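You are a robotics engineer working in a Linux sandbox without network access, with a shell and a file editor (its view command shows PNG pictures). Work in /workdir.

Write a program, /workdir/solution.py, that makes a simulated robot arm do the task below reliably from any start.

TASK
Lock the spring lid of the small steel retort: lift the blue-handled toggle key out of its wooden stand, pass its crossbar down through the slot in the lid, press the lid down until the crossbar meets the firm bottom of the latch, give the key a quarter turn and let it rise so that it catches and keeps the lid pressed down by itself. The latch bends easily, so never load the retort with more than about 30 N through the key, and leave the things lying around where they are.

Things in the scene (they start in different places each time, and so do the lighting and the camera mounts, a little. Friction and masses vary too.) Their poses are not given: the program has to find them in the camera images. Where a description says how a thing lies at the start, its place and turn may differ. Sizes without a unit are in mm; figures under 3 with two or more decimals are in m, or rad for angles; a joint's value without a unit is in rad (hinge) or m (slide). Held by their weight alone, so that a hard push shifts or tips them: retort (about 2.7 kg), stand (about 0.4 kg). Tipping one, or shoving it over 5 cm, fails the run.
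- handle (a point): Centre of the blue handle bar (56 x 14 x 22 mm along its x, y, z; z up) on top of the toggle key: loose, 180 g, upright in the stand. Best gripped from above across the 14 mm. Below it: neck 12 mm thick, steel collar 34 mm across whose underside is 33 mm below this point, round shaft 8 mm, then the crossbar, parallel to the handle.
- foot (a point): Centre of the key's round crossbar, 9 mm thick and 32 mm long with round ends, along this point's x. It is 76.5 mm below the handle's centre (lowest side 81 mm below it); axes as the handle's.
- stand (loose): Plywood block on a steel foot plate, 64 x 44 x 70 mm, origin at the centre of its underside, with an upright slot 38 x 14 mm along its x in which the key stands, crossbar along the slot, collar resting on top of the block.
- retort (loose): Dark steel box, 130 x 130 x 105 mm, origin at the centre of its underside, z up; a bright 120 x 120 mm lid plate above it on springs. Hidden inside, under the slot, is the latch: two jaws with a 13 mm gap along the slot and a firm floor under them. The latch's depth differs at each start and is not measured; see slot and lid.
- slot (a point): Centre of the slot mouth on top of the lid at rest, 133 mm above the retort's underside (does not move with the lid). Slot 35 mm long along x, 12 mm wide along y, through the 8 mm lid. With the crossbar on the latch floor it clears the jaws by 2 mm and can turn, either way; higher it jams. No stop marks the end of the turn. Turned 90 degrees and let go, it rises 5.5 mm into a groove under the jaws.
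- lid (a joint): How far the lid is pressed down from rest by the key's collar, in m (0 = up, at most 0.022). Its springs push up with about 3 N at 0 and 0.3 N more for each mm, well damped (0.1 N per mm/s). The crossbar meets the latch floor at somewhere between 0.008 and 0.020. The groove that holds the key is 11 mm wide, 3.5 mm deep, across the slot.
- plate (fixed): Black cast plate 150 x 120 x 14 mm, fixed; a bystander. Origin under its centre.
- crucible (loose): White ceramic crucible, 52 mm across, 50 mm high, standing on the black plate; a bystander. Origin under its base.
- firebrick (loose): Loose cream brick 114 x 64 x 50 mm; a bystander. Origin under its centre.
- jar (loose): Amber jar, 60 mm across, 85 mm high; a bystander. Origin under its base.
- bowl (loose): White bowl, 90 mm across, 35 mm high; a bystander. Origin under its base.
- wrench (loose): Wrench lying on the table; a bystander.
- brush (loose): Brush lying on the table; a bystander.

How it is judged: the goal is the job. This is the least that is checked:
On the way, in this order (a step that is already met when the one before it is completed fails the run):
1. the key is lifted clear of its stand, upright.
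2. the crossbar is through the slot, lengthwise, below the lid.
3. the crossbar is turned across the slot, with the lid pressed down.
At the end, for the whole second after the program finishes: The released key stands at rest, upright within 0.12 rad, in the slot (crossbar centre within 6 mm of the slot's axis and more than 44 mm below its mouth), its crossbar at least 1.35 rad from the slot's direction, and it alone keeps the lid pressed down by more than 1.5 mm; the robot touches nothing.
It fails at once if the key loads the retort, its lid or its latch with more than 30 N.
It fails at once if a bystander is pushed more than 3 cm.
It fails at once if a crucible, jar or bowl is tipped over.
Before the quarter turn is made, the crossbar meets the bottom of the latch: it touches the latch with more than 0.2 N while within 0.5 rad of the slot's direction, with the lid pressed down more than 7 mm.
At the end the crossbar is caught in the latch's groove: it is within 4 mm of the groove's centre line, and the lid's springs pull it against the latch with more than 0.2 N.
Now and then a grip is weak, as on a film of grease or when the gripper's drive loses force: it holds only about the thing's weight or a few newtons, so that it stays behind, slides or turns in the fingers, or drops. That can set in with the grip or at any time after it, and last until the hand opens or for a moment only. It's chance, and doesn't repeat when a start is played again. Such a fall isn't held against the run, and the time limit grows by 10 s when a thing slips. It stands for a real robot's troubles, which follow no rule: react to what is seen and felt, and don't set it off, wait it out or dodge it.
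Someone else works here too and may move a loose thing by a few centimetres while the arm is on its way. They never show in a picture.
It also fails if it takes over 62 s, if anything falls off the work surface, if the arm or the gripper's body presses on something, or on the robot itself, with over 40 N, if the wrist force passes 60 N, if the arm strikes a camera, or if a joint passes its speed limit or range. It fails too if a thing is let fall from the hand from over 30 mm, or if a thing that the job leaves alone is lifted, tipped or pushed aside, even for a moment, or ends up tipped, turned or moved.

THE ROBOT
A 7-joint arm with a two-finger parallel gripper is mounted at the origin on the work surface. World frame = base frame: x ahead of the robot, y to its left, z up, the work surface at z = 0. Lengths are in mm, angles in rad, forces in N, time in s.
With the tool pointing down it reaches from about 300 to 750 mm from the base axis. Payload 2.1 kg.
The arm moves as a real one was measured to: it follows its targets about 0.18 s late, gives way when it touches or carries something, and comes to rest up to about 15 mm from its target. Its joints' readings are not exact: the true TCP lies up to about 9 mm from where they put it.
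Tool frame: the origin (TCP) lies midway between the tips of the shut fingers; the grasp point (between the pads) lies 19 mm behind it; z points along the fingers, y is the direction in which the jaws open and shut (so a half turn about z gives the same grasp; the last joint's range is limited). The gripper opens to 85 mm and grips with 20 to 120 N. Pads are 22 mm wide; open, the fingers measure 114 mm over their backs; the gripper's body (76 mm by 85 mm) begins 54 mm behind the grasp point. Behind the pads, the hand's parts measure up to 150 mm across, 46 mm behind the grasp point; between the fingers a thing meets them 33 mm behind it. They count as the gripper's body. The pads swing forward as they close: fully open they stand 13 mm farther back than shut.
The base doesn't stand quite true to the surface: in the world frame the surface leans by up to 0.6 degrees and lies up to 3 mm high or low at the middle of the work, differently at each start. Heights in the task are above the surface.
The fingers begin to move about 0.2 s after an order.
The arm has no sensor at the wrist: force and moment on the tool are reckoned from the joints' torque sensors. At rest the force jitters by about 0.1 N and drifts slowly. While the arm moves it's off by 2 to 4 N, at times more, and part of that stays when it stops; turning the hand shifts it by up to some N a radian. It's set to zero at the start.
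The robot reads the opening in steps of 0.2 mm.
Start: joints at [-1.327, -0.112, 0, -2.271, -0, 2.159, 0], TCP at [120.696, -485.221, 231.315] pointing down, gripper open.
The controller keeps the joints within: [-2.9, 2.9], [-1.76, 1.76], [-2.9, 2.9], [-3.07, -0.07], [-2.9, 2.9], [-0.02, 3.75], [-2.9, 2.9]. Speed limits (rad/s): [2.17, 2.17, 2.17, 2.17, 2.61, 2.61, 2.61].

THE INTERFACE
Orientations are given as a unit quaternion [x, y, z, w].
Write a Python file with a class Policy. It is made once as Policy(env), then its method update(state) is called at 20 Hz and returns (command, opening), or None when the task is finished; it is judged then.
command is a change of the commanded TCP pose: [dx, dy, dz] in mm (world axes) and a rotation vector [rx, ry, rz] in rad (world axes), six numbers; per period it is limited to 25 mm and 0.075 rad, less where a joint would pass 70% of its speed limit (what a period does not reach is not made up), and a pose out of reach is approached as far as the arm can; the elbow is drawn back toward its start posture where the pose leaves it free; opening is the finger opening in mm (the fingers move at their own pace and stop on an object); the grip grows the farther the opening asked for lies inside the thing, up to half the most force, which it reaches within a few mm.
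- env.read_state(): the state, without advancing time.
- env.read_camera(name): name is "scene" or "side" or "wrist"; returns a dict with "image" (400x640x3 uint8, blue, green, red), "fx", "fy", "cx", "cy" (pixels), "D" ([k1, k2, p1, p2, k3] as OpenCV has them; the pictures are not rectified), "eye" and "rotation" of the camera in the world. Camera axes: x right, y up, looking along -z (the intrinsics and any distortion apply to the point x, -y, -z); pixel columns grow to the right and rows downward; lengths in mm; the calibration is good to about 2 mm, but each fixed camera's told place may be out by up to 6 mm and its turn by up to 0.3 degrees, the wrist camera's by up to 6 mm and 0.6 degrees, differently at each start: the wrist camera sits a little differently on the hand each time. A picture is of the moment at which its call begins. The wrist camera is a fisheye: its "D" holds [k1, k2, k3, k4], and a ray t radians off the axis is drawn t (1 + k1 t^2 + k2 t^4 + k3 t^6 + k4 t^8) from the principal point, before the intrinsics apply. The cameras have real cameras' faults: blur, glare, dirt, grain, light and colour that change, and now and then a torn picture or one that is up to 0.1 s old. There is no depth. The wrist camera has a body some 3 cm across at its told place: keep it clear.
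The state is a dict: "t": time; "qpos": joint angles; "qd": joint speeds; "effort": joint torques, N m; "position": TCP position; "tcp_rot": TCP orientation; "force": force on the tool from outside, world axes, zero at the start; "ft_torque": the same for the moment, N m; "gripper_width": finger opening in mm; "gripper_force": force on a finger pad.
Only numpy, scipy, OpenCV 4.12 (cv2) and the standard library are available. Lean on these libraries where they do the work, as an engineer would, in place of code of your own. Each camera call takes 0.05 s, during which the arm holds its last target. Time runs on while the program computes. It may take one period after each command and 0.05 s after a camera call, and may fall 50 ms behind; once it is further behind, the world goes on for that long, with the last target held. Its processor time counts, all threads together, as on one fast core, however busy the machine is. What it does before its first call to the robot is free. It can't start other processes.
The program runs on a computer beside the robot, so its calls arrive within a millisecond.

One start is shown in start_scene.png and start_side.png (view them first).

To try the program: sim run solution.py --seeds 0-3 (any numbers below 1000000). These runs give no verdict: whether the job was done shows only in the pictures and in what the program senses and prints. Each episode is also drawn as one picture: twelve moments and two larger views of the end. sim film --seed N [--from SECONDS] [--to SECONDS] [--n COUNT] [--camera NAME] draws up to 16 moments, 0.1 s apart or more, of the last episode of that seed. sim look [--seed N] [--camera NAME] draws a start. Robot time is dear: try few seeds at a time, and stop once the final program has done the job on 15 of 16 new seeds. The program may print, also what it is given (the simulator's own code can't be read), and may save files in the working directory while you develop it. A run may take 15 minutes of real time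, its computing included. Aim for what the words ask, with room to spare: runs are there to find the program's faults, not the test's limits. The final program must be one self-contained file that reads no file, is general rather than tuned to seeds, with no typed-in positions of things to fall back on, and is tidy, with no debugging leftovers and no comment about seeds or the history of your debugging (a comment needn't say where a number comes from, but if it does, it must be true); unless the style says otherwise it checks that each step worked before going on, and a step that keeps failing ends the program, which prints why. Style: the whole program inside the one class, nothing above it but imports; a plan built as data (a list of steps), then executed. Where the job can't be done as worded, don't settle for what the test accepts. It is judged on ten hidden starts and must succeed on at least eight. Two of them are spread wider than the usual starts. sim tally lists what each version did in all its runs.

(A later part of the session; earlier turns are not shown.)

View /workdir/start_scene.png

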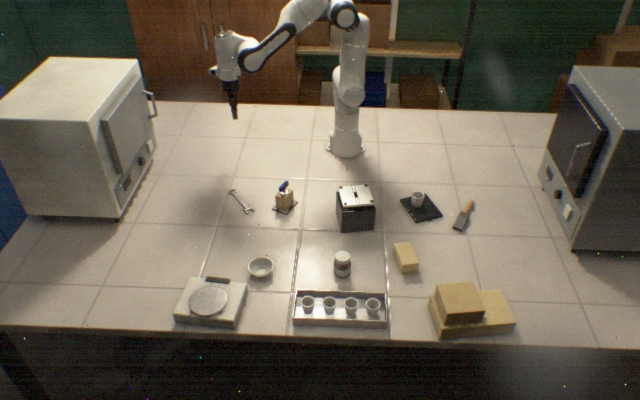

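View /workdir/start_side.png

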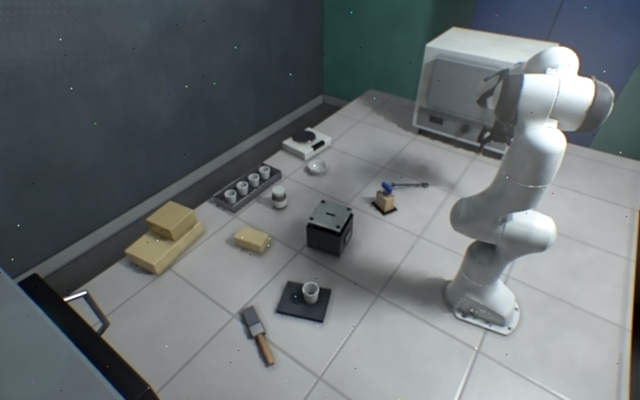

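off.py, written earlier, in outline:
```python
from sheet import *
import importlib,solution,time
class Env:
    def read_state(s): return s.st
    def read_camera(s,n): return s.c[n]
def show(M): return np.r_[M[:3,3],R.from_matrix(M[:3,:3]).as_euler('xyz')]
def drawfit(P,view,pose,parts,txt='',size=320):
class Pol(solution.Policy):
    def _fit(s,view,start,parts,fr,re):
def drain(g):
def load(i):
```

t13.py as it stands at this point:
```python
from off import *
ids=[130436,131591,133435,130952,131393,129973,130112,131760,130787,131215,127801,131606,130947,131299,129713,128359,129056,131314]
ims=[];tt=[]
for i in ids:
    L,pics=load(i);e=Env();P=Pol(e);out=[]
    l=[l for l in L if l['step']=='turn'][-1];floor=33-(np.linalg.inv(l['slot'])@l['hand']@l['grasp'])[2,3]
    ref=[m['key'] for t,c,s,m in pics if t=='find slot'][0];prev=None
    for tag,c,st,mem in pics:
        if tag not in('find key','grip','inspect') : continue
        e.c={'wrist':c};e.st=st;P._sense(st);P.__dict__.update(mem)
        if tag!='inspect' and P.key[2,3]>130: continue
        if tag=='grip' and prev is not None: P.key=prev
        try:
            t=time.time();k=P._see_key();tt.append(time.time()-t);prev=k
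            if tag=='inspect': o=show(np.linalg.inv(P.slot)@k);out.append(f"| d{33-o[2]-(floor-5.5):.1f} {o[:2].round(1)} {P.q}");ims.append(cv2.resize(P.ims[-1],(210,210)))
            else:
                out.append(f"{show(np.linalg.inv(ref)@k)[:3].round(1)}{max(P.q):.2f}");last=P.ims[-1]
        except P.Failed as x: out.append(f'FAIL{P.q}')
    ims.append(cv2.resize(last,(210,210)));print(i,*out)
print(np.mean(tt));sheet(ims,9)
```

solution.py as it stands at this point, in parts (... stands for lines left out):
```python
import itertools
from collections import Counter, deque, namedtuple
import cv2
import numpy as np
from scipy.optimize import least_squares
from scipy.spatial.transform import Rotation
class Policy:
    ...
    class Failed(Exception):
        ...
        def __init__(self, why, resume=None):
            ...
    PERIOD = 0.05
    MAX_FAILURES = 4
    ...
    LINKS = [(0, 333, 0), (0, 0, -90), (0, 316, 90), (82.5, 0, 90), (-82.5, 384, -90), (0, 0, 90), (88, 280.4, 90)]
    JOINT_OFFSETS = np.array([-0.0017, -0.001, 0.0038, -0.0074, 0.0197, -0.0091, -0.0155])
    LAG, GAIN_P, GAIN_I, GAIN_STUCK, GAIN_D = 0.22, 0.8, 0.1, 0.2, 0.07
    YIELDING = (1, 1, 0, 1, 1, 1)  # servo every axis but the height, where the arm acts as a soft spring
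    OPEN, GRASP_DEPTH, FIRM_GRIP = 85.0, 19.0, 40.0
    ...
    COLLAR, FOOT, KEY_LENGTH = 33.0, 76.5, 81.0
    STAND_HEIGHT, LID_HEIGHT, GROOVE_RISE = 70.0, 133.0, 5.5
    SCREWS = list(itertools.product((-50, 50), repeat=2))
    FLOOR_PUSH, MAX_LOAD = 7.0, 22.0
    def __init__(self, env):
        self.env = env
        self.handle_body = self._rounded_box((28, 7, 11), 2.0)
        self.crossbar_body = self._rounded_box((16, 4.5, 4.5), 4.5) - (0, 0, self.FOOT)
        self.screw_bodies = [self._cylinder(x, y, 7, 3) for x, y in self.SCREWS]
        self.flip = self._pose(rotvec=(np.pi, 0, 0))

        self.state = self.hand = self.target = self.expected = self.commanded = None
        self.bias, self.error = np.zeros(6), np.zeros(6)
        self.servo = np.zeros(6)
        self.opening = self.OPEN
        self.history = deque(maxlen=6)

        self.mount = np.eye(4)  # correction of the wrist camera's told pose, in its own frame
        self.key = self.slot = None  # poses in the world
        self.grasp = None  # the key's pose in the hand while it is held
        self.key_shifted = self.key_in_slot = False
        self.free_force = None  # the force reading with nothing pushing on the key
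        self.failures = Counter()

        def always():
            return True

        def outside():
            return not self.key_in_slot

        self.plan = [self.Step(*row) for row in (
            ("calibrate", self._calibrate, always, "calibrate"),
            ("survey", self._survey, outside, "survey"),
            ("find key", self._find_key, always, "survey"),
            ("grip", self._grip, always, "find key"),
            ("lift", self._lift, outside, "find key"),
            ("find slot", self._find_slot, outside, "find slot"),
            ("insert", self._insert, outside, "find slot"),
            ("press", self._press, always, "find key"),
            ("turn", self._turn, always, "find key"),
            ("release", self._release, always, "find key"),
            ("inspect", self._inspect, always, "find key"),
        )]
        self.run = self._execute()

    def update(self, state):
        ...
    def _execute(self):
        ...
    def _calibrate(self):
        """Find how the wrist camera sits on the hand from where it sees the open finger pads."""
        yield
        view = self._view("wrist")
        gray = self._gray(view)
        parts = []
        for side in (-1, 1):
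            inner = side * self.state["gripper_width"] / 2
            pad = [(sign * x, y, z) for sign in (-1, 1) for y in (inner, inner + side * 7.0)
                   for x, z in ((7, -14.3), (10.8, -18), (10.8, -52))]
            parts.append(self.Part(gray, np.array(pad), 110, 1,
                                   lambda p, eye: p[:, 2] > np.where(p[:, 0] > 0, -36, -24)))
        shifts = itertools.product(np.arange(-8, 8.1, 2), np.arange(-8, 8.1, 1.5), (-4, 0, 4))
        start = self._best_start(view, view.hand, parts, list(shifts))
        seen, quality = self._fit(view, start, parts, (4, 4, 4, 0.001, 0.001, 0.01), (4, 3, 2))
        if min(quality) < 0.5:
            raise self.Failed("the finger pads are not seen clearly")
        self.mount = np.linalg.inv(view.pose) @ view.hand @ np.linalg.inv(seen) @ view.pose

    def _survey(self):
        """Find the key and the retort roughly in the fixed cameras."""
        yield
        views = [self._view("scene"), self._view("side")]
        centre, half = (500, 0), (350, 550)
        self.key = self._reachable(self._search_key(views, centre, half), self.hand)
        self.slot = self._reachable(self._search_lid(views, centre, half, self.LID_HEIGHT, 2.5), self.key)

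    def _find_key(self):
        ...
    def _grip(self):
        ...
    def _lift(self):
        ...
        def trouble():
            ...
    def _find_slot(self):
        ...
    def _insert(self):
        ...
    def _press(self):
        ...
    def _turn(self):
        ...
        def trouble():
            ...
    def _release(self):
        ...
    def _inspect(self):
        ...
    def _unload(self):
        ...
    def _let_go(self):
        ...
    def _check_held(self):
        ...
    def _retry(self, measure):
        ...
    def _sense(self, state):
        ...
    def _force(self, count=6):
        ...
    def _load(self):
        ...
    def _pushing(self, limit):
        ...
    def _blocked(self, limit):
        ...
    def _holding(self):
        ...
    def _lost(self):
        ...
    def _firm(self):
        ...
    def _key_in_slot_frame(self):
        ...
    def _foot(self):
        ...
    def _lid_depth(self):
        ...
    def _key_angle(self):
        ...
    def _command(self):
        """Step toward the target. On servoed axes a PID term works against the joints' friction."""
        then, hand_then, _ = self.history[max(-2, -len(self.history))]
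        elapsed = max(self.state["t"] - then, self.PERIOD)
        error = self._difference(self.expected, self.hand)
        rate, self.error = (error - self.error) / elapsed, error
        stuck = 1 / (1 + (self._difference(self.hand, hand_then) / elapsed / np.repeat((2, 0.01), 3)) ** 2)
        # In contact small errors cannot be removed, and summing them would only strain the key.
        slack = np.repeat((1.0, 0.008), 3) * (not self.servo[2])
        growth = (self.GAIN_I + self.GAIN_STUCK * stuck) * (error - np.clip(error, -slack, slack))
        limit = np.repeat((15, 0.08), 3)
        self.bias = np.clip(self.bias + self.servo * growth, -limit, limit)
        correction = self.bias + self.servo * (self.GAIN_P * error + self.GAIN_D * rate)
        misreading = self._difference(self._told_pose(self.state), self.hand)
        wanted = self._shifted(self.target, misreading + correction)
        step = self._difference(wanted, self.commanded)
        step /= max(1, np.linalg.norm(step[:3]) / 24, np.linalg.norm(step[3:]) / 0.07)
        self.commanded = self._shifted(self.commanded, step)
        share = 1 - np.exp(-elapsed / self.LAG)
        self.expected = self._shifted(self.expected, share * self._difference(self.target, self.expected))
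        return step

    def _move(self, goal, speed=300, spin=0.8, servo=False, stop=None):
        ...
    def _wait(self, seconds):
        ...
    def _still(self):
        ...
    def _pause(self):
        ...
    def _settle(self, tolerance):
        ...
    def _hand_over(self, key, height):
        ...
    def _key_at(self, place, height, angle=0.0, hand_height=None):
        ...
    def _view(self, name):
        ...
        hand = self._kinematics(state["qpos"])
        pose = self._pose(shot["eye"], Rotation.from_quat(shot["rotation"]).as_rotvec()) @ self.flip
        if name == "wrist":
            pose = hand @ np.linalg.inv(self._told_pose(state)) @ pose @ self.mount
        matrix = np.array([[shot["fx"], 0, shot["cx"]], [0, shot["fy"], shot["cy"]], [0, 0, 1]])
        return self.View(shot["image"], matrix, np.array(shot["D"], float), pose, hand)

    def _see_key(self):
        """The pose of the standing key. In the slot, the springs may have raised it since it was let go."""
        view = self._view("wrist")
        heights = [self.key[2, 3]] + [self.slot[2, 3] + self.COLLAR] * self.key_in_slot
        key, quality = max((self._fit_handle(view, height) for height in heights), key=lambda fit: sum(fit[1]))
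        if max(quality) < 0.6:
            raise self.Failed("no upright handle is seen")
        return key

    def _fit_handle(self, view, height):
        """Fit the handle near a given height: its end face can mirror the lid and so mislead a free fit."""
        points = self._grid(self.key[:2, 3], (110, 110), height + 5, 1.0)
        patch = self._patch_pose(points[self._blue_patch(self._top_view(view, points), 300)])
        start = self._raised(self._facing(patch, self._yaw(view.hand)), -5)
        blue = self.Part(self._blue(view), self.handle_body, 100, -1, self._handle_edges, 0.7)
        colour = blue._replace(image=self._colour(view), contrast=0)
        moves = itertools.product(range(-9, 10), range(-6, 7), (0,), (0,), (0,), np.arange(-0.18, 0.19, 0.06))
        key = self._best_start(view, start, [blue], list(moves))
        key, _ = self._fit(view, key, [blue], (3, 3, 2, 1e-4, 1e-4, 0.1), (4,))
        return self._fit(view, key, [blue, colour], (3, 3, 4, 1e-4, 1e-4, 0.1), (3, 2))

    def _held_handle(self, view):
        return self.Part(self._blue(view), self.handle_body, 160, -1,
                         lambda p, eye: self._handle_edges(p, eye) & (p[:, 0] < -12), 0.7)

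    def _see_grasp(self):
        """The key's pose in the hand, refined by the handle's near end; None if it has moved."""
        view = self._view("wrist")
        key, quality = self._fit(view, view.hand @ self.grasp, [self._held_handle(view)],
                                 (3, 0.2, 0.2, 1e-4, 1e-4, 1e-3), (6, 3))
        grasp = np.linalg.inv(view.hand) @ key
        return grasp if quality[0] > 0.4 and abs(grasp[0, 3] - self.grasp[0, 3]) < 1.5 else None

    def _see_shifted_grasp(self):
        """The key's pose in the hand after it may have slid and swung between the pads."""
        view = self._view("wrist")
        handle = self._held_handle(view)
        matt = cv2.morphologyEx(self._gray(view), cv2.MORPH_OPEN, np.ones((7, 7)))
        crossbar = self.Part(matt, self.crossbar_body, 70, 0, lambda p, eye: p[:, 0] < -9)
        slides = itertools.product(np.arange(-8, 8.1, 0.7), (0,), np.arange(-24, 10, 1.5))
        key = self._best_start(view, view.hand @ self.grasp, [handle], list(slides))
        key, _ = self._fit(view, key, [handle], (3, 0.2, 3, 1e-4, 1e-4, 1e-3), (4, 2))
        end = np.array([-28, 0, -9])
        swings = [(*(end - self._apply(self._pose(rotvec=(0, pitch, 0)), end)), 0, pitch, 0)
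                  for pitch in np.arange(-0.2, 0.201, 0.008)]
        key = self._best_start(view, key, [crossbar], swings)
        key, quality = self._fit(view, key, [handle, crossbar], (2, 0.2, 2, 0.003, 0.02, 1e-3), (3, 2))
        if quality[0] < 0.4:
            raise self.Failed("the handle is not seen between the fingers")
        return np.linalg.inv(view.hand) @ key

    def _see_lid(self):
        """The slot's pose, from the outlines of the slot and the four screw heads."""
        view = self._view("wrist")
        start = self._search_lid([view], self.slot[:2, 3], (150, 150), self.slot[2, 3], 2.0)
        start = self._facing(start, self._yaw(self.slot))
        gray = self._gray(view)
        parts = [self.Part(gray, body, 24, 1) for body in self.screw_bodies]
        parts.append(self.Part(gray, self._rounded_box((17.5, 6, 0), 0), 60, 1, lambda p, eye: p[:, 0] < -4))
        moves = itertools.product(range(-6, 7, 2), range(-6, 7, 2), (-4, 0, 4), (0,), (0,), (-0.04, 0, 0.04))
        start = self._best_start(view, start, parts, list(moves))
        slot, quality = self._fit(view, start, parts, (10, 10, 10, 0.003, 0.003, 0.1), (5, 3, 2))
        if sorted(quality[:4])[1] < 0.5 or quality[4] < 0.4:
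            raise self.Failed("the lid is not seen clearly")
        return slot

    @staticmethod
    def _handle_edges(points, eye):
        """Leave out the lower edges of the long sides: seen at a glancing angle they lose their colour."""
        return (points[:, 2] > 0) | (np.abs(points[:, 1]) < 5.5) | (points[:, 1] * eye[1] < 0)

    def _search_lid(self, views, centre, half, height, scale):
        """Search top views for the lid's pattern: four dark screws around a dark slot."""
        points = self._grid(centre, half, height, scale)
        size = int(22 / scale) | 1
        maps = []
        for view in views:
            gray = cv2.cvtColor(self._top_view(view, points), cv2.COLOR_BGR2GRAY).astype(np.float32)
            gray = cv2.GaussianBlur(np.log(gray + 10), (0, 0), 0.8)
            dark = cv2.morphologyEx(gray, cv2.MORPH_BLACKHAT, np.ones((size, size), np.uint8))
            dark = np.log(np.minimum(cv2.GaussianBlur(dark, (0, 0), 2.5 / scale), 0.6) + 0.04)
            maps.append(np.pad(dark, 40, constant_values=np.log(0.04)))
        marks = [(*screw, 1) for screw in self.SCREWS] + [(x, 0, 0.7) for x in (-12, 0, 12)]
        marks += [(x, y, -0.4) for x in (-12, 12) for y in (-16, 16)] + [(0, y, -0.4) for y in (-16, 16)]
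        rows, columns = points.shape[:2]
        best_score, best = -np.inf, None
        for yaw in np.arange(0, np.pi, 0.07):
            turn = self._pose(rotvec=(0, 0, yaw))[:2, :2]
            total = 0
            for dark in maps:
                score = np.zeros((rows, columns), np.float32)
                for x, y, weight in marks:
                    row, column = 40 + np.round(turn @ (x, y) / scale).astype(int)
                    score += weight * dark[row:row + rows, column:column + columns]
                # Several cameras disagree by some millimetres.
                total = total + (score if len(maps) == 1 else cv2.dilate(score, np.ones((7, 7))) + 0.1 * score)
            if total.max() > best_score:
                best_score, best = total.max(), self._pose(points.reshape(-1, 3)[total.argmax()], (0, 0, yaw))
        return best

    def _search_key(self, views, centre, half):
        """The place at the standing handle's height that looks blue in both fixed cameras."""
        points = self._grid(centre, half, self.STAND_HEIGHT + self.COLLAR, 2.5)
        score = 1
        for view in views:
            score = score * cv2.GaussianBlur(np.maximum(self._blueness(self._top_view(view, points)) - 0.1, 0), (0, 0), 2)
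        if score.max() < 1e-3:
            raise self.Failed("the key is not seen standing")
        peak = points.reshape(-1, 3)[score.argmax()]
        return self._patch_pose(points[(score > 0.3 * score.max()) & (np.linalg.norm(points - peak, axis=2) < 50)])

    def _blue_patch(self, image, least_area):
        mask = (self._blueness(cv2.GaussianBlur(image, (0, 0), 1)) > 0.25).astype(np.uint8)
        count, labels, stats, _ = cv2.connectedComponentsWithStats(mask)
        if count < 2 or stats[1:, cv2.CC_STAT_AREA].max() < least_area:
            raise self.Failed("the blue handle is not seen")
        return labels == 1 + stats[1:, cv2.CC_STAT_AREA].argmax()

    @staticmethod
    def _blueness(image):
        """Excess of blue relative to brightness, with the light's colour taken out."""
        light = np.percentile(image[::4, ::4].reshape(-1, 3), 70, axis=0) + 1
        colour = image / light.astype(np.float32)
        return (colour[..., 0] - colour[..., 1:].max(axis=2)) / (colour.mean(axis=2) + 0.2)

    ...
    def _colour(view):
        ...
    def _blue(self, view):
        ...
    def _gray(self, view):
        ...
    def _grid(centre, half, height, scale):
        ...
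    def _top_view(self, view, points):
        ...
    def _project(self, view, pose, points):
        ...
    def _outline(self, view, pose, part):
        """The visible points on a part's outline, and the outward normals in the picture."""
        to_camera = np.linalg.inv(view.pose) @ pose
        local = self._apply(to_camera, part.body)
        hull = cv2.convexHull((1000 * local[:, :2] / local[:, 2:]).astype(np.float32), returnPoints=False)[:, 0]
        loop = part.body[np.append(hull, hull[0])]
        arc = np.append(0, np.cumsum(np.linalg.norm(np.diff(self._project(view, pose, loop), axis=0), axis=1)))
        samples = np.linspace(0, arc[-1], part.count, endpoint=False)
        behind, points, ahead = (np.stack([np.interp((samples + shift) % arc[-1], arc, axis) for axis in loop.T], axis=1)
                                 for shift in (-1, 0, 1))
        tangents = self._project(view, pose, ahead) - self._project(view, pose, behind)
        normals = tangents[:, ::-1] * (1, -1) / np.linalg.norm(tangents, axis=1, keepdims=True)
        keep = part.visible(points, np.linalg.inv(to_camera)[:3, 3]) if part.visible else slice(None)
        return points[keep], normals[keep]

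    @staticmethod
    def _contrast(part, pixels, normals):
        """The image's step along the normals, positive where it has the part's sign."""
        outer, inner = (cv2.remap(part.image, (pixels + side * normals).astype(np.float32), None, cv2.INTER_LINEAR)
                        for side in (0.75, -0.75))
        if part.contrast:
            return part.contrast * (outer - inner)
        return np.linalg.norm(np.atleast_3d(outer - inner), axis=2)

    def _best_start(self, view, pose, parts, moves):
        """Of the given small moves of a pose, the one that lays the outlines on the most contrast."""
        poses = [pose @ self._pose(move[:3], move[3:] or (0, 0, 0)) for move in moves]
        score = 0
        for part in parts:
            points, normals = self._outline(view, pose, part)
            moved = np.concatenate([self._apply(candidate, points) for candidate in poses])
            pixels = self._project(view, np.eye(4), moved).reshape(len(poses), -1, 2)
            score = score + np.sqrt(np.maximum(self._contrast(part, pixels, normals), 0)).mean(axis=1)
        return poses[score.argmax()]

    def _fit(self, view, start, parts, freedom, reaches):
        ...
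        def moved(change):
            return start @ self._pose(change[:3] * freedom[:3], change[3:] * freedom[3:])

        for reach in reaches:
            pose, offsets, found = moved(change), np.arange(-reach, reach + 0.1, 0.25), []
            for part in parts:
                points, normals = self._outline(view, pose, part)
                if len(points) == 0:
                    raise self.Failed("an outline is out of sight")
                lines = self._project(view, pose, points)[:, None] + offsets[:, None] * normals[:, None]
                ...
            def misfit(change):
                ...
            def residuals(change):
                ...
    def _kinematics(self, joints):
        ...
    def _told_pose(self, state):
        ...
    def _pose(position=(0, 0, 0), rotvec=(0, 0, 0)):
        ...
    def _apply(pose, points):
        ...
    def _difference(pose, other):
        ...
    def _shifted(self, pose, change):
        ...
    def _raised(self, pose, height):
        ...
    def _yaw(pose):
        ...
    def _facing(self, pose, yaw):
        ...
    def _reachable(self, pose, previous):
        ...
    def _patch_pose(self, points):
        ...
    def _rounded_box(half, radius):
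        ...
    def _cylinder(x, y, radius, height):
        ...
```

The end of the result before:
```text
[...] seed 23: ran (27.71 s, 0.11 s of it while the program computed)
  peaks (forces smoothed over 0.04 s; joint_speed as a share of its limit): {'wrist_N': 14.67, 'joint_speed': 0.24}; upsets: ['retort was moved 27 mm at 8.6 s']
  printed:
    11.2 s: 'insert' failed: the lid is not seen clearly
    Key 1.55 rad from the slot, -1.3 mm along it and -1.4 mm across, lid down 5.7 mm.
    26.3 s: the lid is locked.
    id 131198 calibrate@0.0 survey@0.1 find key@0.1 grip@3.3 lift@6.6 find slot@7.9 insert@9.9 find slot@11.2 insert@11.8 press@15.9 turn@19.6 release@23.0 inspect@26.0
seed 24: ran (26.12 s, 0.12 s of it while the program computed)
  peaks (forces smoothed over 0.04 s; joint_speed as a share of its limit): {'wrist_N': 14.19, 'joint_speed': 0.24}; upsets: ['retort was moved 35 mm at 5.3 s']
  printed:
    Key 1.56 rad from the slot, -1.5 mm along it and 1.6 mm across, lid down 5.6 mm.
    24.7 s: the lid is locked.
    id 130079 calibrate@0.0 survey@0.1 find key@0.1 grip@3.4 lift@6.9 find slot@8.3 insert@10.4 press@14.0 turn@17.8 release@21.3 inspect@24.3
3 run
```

```bash
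cd /workdir; cat > t15.py <<'E'
from off import *
ims=[]
for i,tags in ((131467,('inspect',)),(131198,('find slot','insert'))):
    L,pics=load(i);e=Env();P=Pol(e)
    print([round(33-(np.linalg.inv(l['slot'])@l['hand']@l['grasp'])[2,3],1) for l in L if l['step']=='turn'][-1])
    for tag,c,st,mem in pics:
        if tag not in tags: continue
        e.c={'wrist':c};e.st=st;P._sense(st);P.__dict__.update(mem)
        if tag=='inspect':
            v=P._view('wrist');print('prior',show(np.linalg.inv(P.slot)@P.key))
            for h in (P.key[2,3],P.slot[2,3]+33):
                k,q=P._fit_handle(v,h);print(show(np.linalg.inv(P.slot)@k),np.round(q,2));ims.append(P.ims[-1])
        else:
            try: print(st['t'],show(P._see_lid()),P.q)
            except P.Failed: print(st['t'],'fail',P.q)
            if st['t']<12: ims.append(P.ims[-1])
sheet(ims,6)
E
python3 t15.py; python3 -c "
from off import *
trace(131467,20,27.3,5)"
```

View /workdir/m.png

```text
12.4
prior [-2.082  4.792 23.27  -0.008  0.009 -1.55 ]
[ 2.002  2.225 26.568  0.002  0.    -1.543] [0.78 0.7 ]
[ 3.064  4.855 34.928  0.002  0.    -1.54 ] [0.79 0.71]
prior [-3.007  1.558 25.34  -0.009  0.002 -1.552]
[-2.537  1.579 27.253  0.002  0.001 -1.7  ] [0.23 0.3 ]
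[-2.853  4.648 37.     0.002  0.001 -1.739] [0.27 0.28]
prior [-3.007  1.558 25.34  -0.009  0.002 -1.552]
[ 0.596  1.4   27.204  0.002  0.    -1.553] [0.78 0.67]
[ 1.428  3.48  34.032  0.002  0.    -1.552] [0.86 0.63]
prior [-1.957  1.502 25.766 -0.002  0.002 -1.557]
[ 0.826  1.393 26.46   0.002  0.    -1.554] [0.84 0.74]
[ 1.961  4.124 35.662  0.002  0.    -1.55 ] [0.81 0.7 ]
11.6
9.8583 [594.812  74.245 136.22    0.001  -0.002  -0.386] [0.96 1.   0.08 1.   0.96]
9.9083 [594.864  74.202 136.085   0.001  -0.002  -0.386] [0.96 1.   0.08 1.   0.96]
10.8083 fail [0.92 0.17 0.25 0.38 0.2 ]
10.8583 fail [0.96 0.12 0.25 0.38 0.28]
10.9583 fail [0.96 0.17 0.29 0.33 0.2 ]
11.0583 fail [0.96 0.17 0.25 0.38 0.24]
11.1583 fail [0.96 0.08 0.29 0.29 0.2 ]
11.8083 [594.928  74.264 136.363   0.     -0.002  -0.385] [1.   0.96 0.79 1.   1.  ]
11.8583 [594.967  74.238 136.155  -0.     -0.001  -0.384] [1.   0.96 0.75 1.   1.  ]
13.4583 [594.926  74.284 136.258  -0.     -0.002  -0.384] [1.  1.  0.5 1.  1. ]
13.5083 fail [1.   0.17 0.29 0.33 0.16]
13.6083 [594.953  74.268 136.157  -0.001  -0.002  -0.385] [1.  1.  0.5 1.  1. ]
20.12 press     z 133.4 e[ 1.1 -0.4 27.3] cz-26.0 w13.1 g62 tz0.03 foot[  1.5  -0.7 -57.6] a[-0.003 -0.007 -0.   ] F[-3.5 -0.2 12.9]
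20.38 press     z 133.4 e[ 1.2 -0.4 29.1] cz-27.7 w13.1 g62 tz0.07 foot[  1.6  -0.8 -57.6] a[-0.004 -0.008 -0.   ] F[-4.   0.4 15.5]
20.62 turn      z 133.4 e[ 1.2 -0.4 29.1] cz-27.7 w13.1 g62 tz0.03 foot[  1.6  -0.8 -57.6] a[-0.004 -0.008 -0.   ] F[-4.1  0.4 15.6]
20.88 turn      z 133.4 e[ 1.4 -0.5 29.1] cz-27.7 w13.1 g62 tz-0.15 foot[  1.9  -0.9 -57.6] a[-0.004 -0.009 -0.008] F[-2.4 -1.  14.7]
21.12 turn      z 133.4 e[ 1.9 -0.7 29.1] cz-27.7 w13.1 g62 tz-0.27 foot[  2.5  -1.3 -57.6] a[-0.004 -0.011 -0.051] F[-0.4 -1.7 16. ]
21.38 turn      z 133.4 e[ 2.2 -1.1 29.1] cz-27.7 w13.1 g62 tz-0.09 foot[  2.8  -1.8 -57.6] a[-0.004 -0.013 -0.14 ] F[-0.1 -0.7 16.2]
21.62 turn      z 133.3 e[ 1.9 -2.  29. ] cz-27.7 w13.1 g62 tz0.02 foot[  2.3  -2.9 -57.6] a[-0.004 -0.013 -0.274] F[ 0.7  0.3 15.1]
21.88 turn      z 133.4 e[ 1.6 -2.6 29.1] cz-27.7 w13.1 g62 tz-0.38 foot[  1.8  -3.8 -57.6] a[-0.007 -0.014 -0.423] F[ 0.5 -1.8 13. ]
22.12 turn      z 133.3 e[ 1.4 -2.6 29.1] cz-27.7 w13.1 g62 tz-0.10 foot[  1.5  -4.  -57.6] a[-0.009 -0.015 -0.577] F[-0.6 -1.1 14.8]
22.38 turn      z 133.3 e[ 0.9 -2.7 29.1] cz-27.7 w13.1 g62 tz-0.15 foot[  0.9  -3.8 -57.6] a[-0.005 -0.015 -0.735] F[ 0.2 -2.2 14.6]
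22.62 turn      z 133.3 e[ 0.6 -2.1 29. ] cz-27.7 w13.1 g62 tz-0.18 foot[  0.6  -3.1 -57.6] a[-0.003 -0.014 -0.892] F[-0.5 -3.  13.2]
22.88 turn      z 133.3 e[ 0.5 -1.5 29. ] cz-27.7 w13.1 g62 tz-0.23 foot[  0.6  -2.4 -57.7] a[ 0.001 -0.012 -1.05 ] F[-2.6 -3.2 15.3]
23.12 turn      z 133.3 e[ 0.5 -0.9 29. ] cz-27.7 w13.1 g62 tz-0.21 foot[  0.8  -1.7 -57.7] a[ 0.004 -0.011 -1.208] F[-1.5 -2.6 14. ]
23.38 turn      z 133.3 e[ 0.5 -0.6 29. ] cz-27.7 w13.1 g62 tz-0.20 foot[  0.9  -1.3 -57.7] a[ 0.005 -0.01  -1.357] F[-1.8 -2.4 15.3]
23.62 turn      z 133.3 e[ 0.5 -0.4 29. ] cz-27.7 w13.1 g62 tz-0.04 foot[  0.9  -1.  -57.7] a[ 0.006 -0.009 -1.468] F[-2.3 -0.8 14.9]
23.88 turn      z 133.3 e[ 0.5 -0.4 29. ] cz-27.7 w13.1 g62 tz0.05 foot[  0.9  -1.  -57.7] a[ 0.007 -0.009 -1.534] F[-0.9 -0.9 15. ]
24.12 release   z 133.3 e[ 0.5 -0.4 26.3] cz-25.0 w13.1 g62 tz-0.12 foot[  0.9  -1.  -57.7] a[ 0.007 -0.009 -1.555] F[-1.2 -1.7 15.6]
24.38 release   z 133.3 e[ 0.5 -0.3 21.8] cz-20.5 w13.1 g62 tz-0.14 foot[  0.9  -0.8 -57.7] a[ 0.007 -0.009 -1.555] F[-1.3 -2.7 15.8]
24.62 release   z 133.3 e[ 0.5 -0.2 17.4] cz-16.0 w13.1 g62 tz-0.06 foot[  0.9  -0.7 -57.6] a[ 0.007 -0.007 -1.555] F[-0.8 -2.8 14.6]
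24.88 release   z 133.4 e[ 0.5  0.1 12.9] cz-11.6 w13.1 g62 tz-0.12 foot[  0.9  -0.3 -57.6] a[ 0.007 -0.005 -1.556] F[-1.  -2.6 12.4]
25.12 release   z 133.5 e[0.2 1.2 8.5] cz -7.2 w13.1 g61 tz-0.30 foot[  0.7   1.1 -57.4] a[ 0.006 -0.001 -1.555] F[-1.7 -2.7  9.4]
25.38 release   z 133.7 e[0.2 1.2 4.2] cz -2.9 w13.1 g61 tz-0.22 foot[  0.7   1.2 -57.3] a[ 0.005 -0.    -1.553] F[-0.4 -2.5  6.8]
25.62 release   z 134.6 e[0.2 1.2 0.6] cz  0.7 w13.1 g61 tz-0.11 foot[  0.6   1.2 -56.4] a[ 0.004  0.001 -1.552] F[ 0.5 -2.5  5.6]
25.88 release   z 137.0 e[-0.   1.2 -1.5] cz  2.8 w13.1 g61 tz0.15 foot[  0.3   1.3 -54. ] a[ 0.003  0.002 -1.55 ] F[ 1.3 -1.   4.9]
26.12 release   z 138.9 e[-0.5  1.1  0.4] cz  0.9 w13.1 g60 tz0.06 foot[ -0.2   1.3 -52.1] a[ 0.002  0.002 -1.55 ] F[ 1.3 -1.7  3. ]
26.38 release   z 138.6 e[-1.2  1.6  0.1] cz  1.3 w19.0 g0 tz-0.17 foot[ -1.    2.  -52.4] a[-0.001  0.004 -1.55 ] F[-1.9 -0.4  2.4]
26.62 release   z 137.8 e[-2.8  4.3 -2.8] cz  3.9 w56.1 g0 tz-0.03 F[-0.6  0.3  1.1]
26.88 release   z 139.5 e[ -1.1   1.2 -26.4] cz 26.7 w85.0 g0 tz-0.19 F[-0.9 -0.7 -0.8]
27.12 inspect   z 161.6 e[  1.6   2.2 -21.2] cz 21.4 w85.0 g0 tz0.22 F[0.2 1.2 0. ]
```

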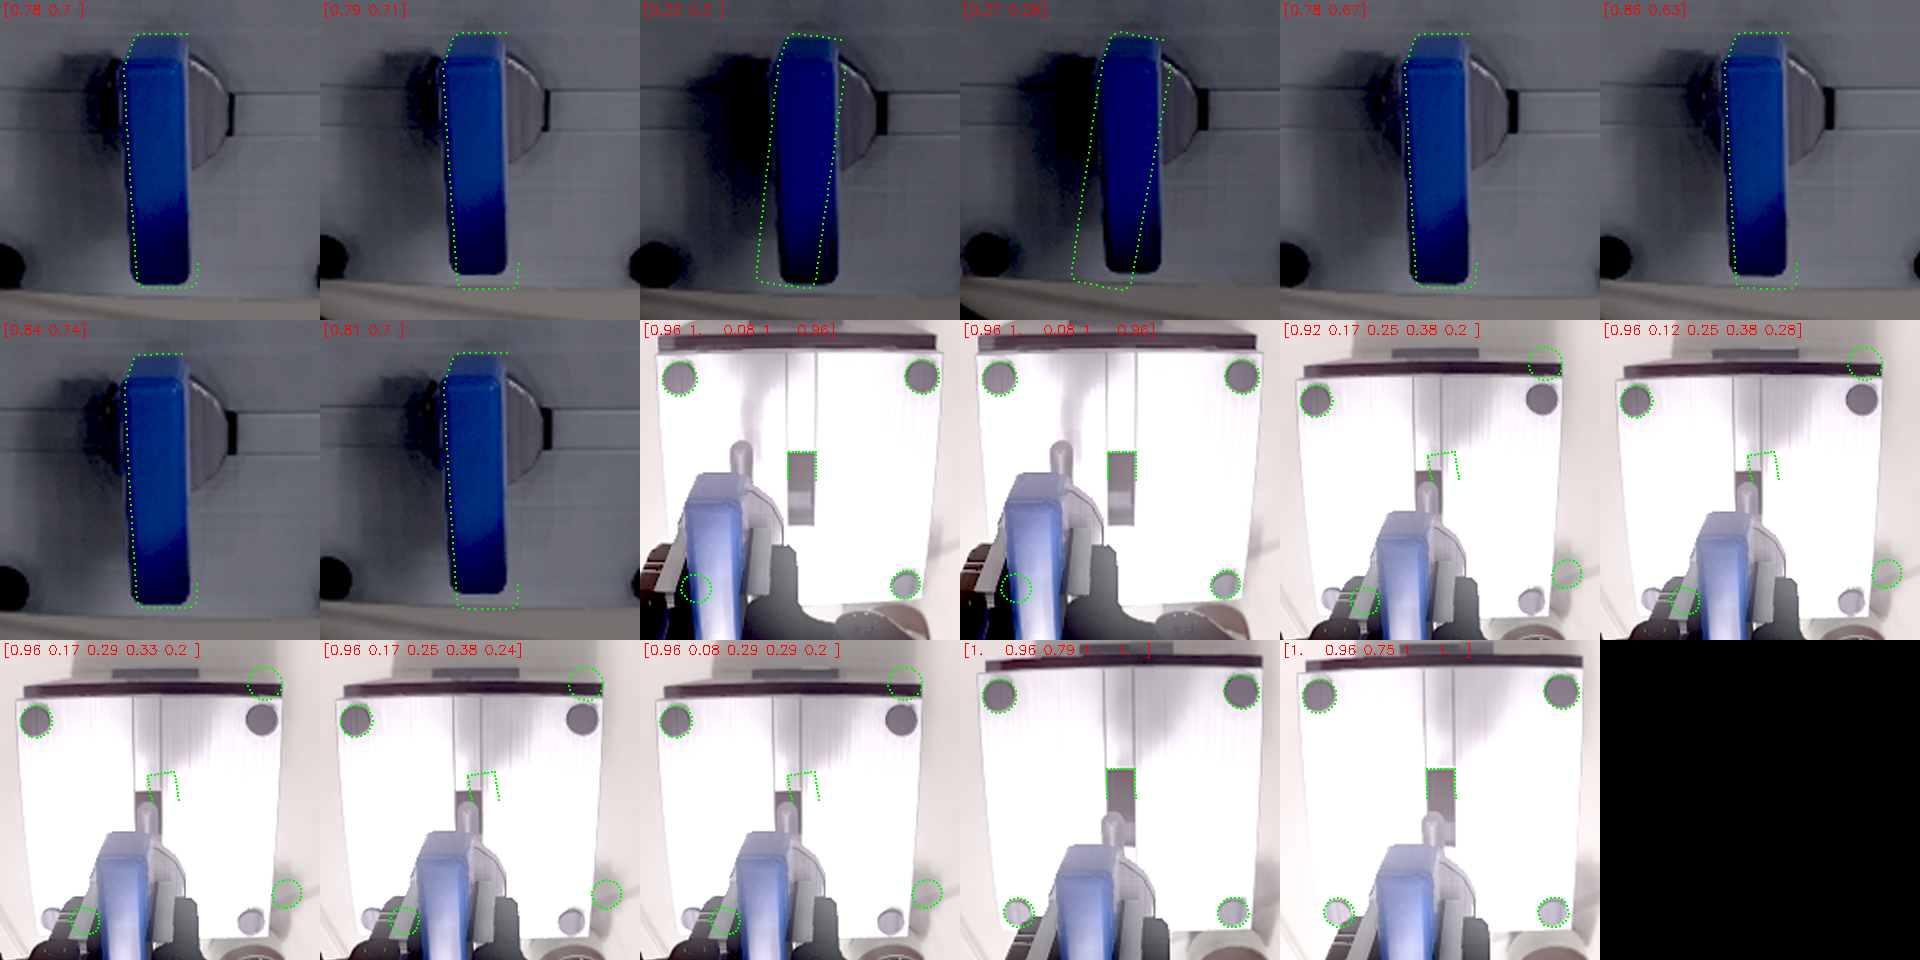

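```bash
cd /workdir; python3 - <<'E'
exec(open('ed.py').read())
between("    def _see_key","    def _held_handle",'''    def _see_key(self):
        """The pose of the standing key, from the outline of its handle.

        The fit starts from known heights, since an end face that mirrors the lid would mislead a free one.
        """
        view = self._view("wrist")
        colour = self._colour(view)
        regions = (lambda p, eye: self._handle_edges(p, eye) & (np.abs(p[:, 0]) < 27),
                   lambda p, eye: (p[:, 0] < -27) & (np.abs(p[:, 1]) < 6),
                   lambda p, eye: (p[:, 0] > 27) & (np.abs(p[:, 1]) < 6))
        parts = [self.Part(image, self.handle_body, 120, contrast, region, 0.7)
                 for image, contrast in ((self._blue(view), -1), (colour, 0)) for region in regions]
        points = self._grid(self.key[:2, 3], (110, 110), self.key[2, 3] + 5, 1.0)
        patch = self._patch_pose(points[self._blue_patch(self._top_view(view, points), 300)])
        starts = [self._raised(self._facing(patch, self._yaw(view.hand)), -5), self._facing(self.key, self._yaw(view.hand))]
        if self.key_in_slot:  # the springs may have lifted it since it was let go
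            starts.append(self._raised(starts[1], self.slot[2, 3] + self.COLLAR - self.key[2, 3]))
        moves = list(itertools.product(range(-8, 9), range(-6, 7), (0,), (0,), (0,), np.arange(-0.15, 0.16, 0.05)))
        fits = []
        for start in starts:
            level = self._pose(start[:3, 3], (0, 0, self._yaw(start)))
            fits.append(self._fit(view, self._best_start(view, level, parts, moves), parts,
                                  (3, 3, 3, 1e-4, 1e-4, 0.1), (4, 2)))
        key, quality = max(fits, key=lambda fit: self._scores(view, fit[0], parts, [np.zeros(6)])[0])
        side, *ends = np.reshape(quality, (2, 3)).max(axis=0)
        if side < 0.6 or max(ends) < 0.6:
            raise self.Failed("no upright handle is seen")
        return key

''')
between("    def _see_lid","    @staticmethod\n    def _handle_edges",'''    def _see_lid(self):
        """The slot's pose, from the outlines of the slot and the four screw heads."""
        view = self._view("wrist")
        gray = self._gray(view)
        parts = [self.Part(gray, body, 24, 1) for body in self.screw_bodies]
        parts.append(self.Part(gray, self.slot_body, 60, 1, lambda p, eye: p[:, 0] < -4))
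        moves = list(itertools.product(range(-6, 7, 2), range(-6, 7, 2), (-4, 0, 4), (0,), (0,), (-0.04, 0, 0.04)))

        def starts():
            yield self._pose(self.slot[:3, 3], (0, 0, self._yaw(self.slot)))
            for pose in self._search_lid([view], self.slot[:2, 3], (150, 150), self.slot[2, 3], 2.0)[:6]:
                yield self._facing(pose, self._yaw(self.slot))

        for start in starts():
            slot, quality = self._fit(view, self._best_start(view, start, parts, moves), parts,
                                      (10, 10, 10, 0.003, 0.003, 0.1), (5, 3, 2))
            if sorted(quality[:4])[1] > 0.6 and quality[4] > 0.5:
                return slot
        raise self.Failed("the lid is not seen clearly")

''')
rep("        self.screw_bodies =","        self.slot_body = self._rounded_box((17.5, 6, 0), 0)\n        self.screw_bodies =")
rep('''"""Search top views for the lid's pattern: four dark screws around a dark slot."""''','''"""Poses of the lid's pattern in top views, four dark screws around a dark slot; the likeliest first."""''')
rep("        best_score, best = -np.inf, None\n","        found = []\n")
between("            if total.max() > best_score","    def _search_key",'''            found.append((total.max(), self._pose(points.reshape(-1, 3)[total.argmax()], (0, 0, yaw))))
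        return [pose for _, pose in sorted(found, key=lambda entry: -entry[0])]

''')
rep("self.LID_HEIGHT, 2.5), self.key)","self.LID_HEIGHT, 2.5)[0], self.key)")
between("    def _best_start","    def _fit(",'''    def _scores(self, view, pose, parts, moves):
        """How much contrast lies under the outlines after each small move of the pose. Parts count equally."""
        moves = np.array(moves, float)
        turns = Rotation.from_rotvec(moves[:, 3:]).as_matrix()
        scores = 0
        for part in parts:
            points, normals = self._outline(view, pose, part)
            moved = points @ turns.transpose(0, 2, 1) + moves[:, None, :3]
            pixels = self._project(view, pose, moved.reshape(-1, 3)).reshape(len(moves), -1, 2)
            scores = scores + np.sqrt(np.maximum(self._contrast(part, pixels, normals), 0)).mean(axis=1)
        return scores

    def _best_start(self, view, pose, parts, moves):
        move = moves[self._scores(view, pose, parts, moves).argmax()]
        return pose @ self._pose(move[:3], move[3:])

''')
rep("np.arange(-8, 8.1, 1.5), (-4, 0, 4))","np.arange(-8, 8.1, 1.5), (-4, 0, 4), (0,), (0,), (0,))")
rep("(0,), np.arange(-24, 10, 1.5))","(0,), np.arange(-24, 10, 1.5), (0,), (0,), (0,))")
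rep('''                if len(points) == 0:
                    raise self.Failed("an outline is out of sight")
''','')
rep('''else slice(None)
        return points[keep]''','''else slice(None)
        if len(points[keep]) == 0:
            raise self.Failed("an outline is out of sight")
        return points[keep]''')
rep("np.repeat((1.0, 0.008), 3)","np.repeat((0.7, 0.004), 3)")
rep('''        colour = self._colour(view)
        regions''','''        regions''')
rep("(colour, 0)) for region","(self._colour(view), 0)) for region")
save()
E
cat > t13.py <<'E'
from off import *
import glob
ims=[];tt=[];tl=[]
for f in sorted(glob.glob('d/r_*.pkl')):
    i=f[4:-4];L,pics=load(i);e=Env();P=Pol(e);out=[];lid=[]
    l=[l for l in L if l['step']=='turn'][-1];floor=33-(np.linalg.inv(l['slot'])@l['hand']@l['grasp'])[2,3]
    ref=[m['key'] for t,c,s,m in pics if t=='find slot'][0];prev=None;ins=False
    for tag,c,st,mem in pics:
        if len(c['D'])!=4: continue
        e.c={'wrist':c};e.st=st;P._sense(st);P.__dict__.update(mem)
        if tag in('find slot','insert'):
            ins=True;t=time.time()
            try: s=P._see_lid();lid.append(np.linalg.norm(s[:3,3]-l['slot'][:3,3]).round(1).item())
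            except P.Failed: lid.append('F')
            tl.append(time.time()-t)
        if tag not in('find key','grip','inspect') : continue
        P.key_in_slot=ins
        try:
            t=time.time();k=P._see_key();tt.append(time.time()-t)
            if ins: o=show(np.linalg.inv(P.slot)@k);out.append(f"|{tag[0]} d{33-o[2]-(floor-5.5):.1f} {o[:2].round(1)}")
            else: out.append(f"{show(np.linalg.inv(ref)@k)[:3].round(1)}")
            if tag=='inspect':
                v=P._view('wrist');ims.append(drawfit(P,v,k,[P.Part(None,P.handle_body,80,0)],i,210))
        except P.Failed as x: out.append(f'FAIL{x}{P.q}')
    print(i,*out,lid)
print(np.mean(tt),np.max(tt),np.mean(tl),np.max(tl));sheet(ims,9)
E
python3 t13.py
```

View /workdir/m.png

```text
127801 [-0.  -0.9  0.4] [ 0.2 -0.4 -0.4] [ 0.4 -0.5 -0.5] |i d-0.2 [-2.   1.4] [0.2, 0.1, 0.1, 0.0]
128359 [-0.5  0.7  0.9] [-0.   0.3 -0.1] [-0.3  0.2  0.4] [-0.4  0.5  0.6] [-0.4  0.2  0.3] [-0.2  0.1  0.3] |i d-1.1 [-0.8  1. ] [0.1, 0.1, 0.0, 0.0]
129056 [-1.5  0.3  1.3] [-0.5  0.1  0.4] [-0.3 -0.1  0.4] |i d-1.9 [-0.8  1.8] [0.1, 0.1, 0.0, 0.2, 0.1, 0.0]
129713 [ 0.3 -0.3 -0.1] [ 0.3 -0.2 -0.6] [ 0.1 -0.2 -0.3] |i d-0.2 [-1.5  0. ] [0.2, 0.2, 0.0, 0.0]
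129973 [ 0.2 -0.7  0.9] [ 0.  -0.2  0.1] [-0.1  0.  -0. ] |i d-1.1 [-0.8 -1.1] [0.2, 0.1, 0.1, 0.0]
130079 [-1.1 -0.3  1. ] [-0.5 -0.1  0.3] [-0.2  0.   0.2] |i d-0.6 [-1.6  1.6] [0.4, 0.4, 0.1, 0.0]
130112 [-0.1  0.1  0.4] [ 0.2 -0.  -0.3] [-0.2  0.   0.3] |i d-0.5 [ 0.3 -0.2] [0.2, 0.1, 0.1, 0.0]
130436 [-0.4 -0.7 -0.1] [-0.4 -0.1  0.2] [-0.2 -0.   0.1] |i d-0.9 [ 0.  -1.1] [0.1, 0.1, 0.1, 0.0]
130787 [-0.1 -0.3  0.1] [ 0.2 -0.1 -0.5] [-0.   0.   0.1] |i d-2.0 [-1.5 -2.1] [34.6, 34.7, 0.2, 0.2, 0.0, 0.0]
130947 [-0.3 -0.3  0.5] [-0.3 -0.   0.4] [-0.3  0.   0.3] [-0.3  0.   0.5] |i d-0.5 [-0.6 -1.1] [0.2, 0.1, 0.1, 0.0]
130952 [-0.9  0.6  0.5] [-0.1  0.3 -0.2] [-0.1  0.   0.2] |i d-1.7 [-0.8 -1.8] [0.1, 0.1, 0.1, 0.1]
131198 [0.1 0.1 0.4] [-0.1  0.1  0.4] [-0.1  0.   0.1] |i d-0.4 [-1.3 -1.4] [0.2, 0.1, 0.1, 0.1, 0.1, 0.1, 0.1, 0.2, 0.0, 0.1, 0.0, 0.0]
131215 [-0.8 -0.1 -0.3] [-0.3 -0.1  0.4] [-0.2  0.1  0.1] |i d-0.1 [-0.5 -0.8] [0.1, 0.1, 0.0, 0.1, 0.0]
131299 [ 0.2  0.2 -1.9] [-0.   0.5 -0.4] [ 0.1  0.  -0.5] [ 0.   0.1 -0.4] [ 0.1  0.2 -0.3] |f d-4.5 [-0.8 -2.2] FAILno upright handle is seen[0.29 0.73 0.1  0.5  0.64 0.1 ] |g d2.4 [ 2.7 -1.2] FAILno upright handle is seen[0.15 0.73 0.1  0.42 0.64 0.6 ] FAILno upright handle is seen[0.39 0.   0.91 0.65 0.6  0.91] [0.1, 0.1, 0.1, 0.0]
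131314 [-2.8 -6.1  0.7] [-2.4 -5.8 -0.2] [-2.7 -5.6  0.4] [-0.3 -0.4  0.8] [-0.5 -0.1  0.6] [-0.2  0.1  0.4] |f d-6.2 [-1.  0.] |g d-5.6 [-1.   0.1] |g d-5.7 [-0.8  0.2] |f d-5.9 [-1.9 -0.4] |g d-6.4 [-1.8 -0.1] |g d-6.0 [-1.7  0. ] |g d-5.6 [-1.6 -0.1] |g d-5.6 [-1.6 -0. ] |g d-5.7 [-1.6 -0.1] |f d-6.9 [-2.2 -0.2] |g d-6.3 [-1.9  0. ] |g d-5.7 [-1.6 -0. ] |g d-5.8 [-1.6 -0. ] |f d-5.8 [-0.1  0.1] |g d-5.8 [-0.3  0.1] |g d-5.8 [-0.2  0.2] [0.0, 0.1, 0.0, 0.0]
131393 [-0.8 -0.6  0.8] [-0.2 -0.2  0. ] [ 0.1 -0.  -0.2] |i d-1.4 [0.5 0. ] [0.2, 0.1, 0.1, 0.0]
131467 [-1.4 -0.   1.3] [-0.9  0.1  0.8] [-0.1  0.   0.1] |i d-0.5 [2.  2.3] |f d-1.0 [1.8 2.8] |g d-0.9 [1.9 2.4] |g d-0.3 [1.9 2. ] |i d-1.1 [0.7 1.5] |i d-0.8 [0.5 1.3] |f d-1.6 [0.4 1.9] |g d-0.7 [0.5 1.1] |g d-0.4 [-0.1  0.7] |i d-0.4 [0.8 1.4] [0.2, 0.2, 0.0, 0.0]
131591 [-0.8  0.9  2. ] [-0.2  0.4  0.3] [-0.3  0.1  0.5] |i d0.1 [-1.9 -0.4] [0.1, 0.2, 0.0, 0.0]
131606 [-0.5  0.3  0.4] [ 0.1  0.  -0.4] [-0.1 -0.   0.2] |i d-1.2 [-1.4 -2.2] [0.3, 0.2, 0.1, 0.0]
131760 [-0.3  1.   0.2] [-0.2  0.4 -0.2] [-0.   0.1 -0. ] |i d-1.1 [-1.3 -0.8] [0.1, 0.1, 0.0, 0.1]
131797 [-1.7  1.7  2.9] [-0.6  0.9  0.7] [-0.  0.  0.] |f d-10.4 [-1.2  1.7] |g d-9.2 [-0.6  1. ] |g d-8.9 [-0.1 -0.2] |f d-10.3 [-0.7  1.3] |g d-9.5 [-0.3  0.9] |g d-9.3 [-0.2  0.9] |g d-8.8 [ 0.2 -0.6] |g d-9.1 [ 0.1 -0.5] |g d-8.9 [ 0.2 -0.5] |i d-0.7 [-0.5 -1.1] [0.1, 0.2, 0.1, 0.0]
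133435 [-0.3 -0.6  0.4] [-0.1 -0.2 -0.1] [-0.   0.  -0.1] |i d-0.5 [-1.3 -0.8] [0.1, 0.2, 0.1, 0.2, 0.1, 0.1, 0.0]
133875 [ 0.3 -0.7  0.3] [ 0.2 -0.3 -0.4] [-0.  0.  0.] |f d2.1 [-1.4  0.2] |g d2.4 [-1.6  0.3] |g d2.0 [-1.9  0.5] |i d-0.5 [-2.7  0.7] [0.2, 0.2, 0.1, 0.5, 1.1, 0.7, 0.8, 0.6, 0.6, 0.1, 0.0]
0.12259614985922108 0.20093321800231934 0.031185993940933892 0.07934999465942383
```

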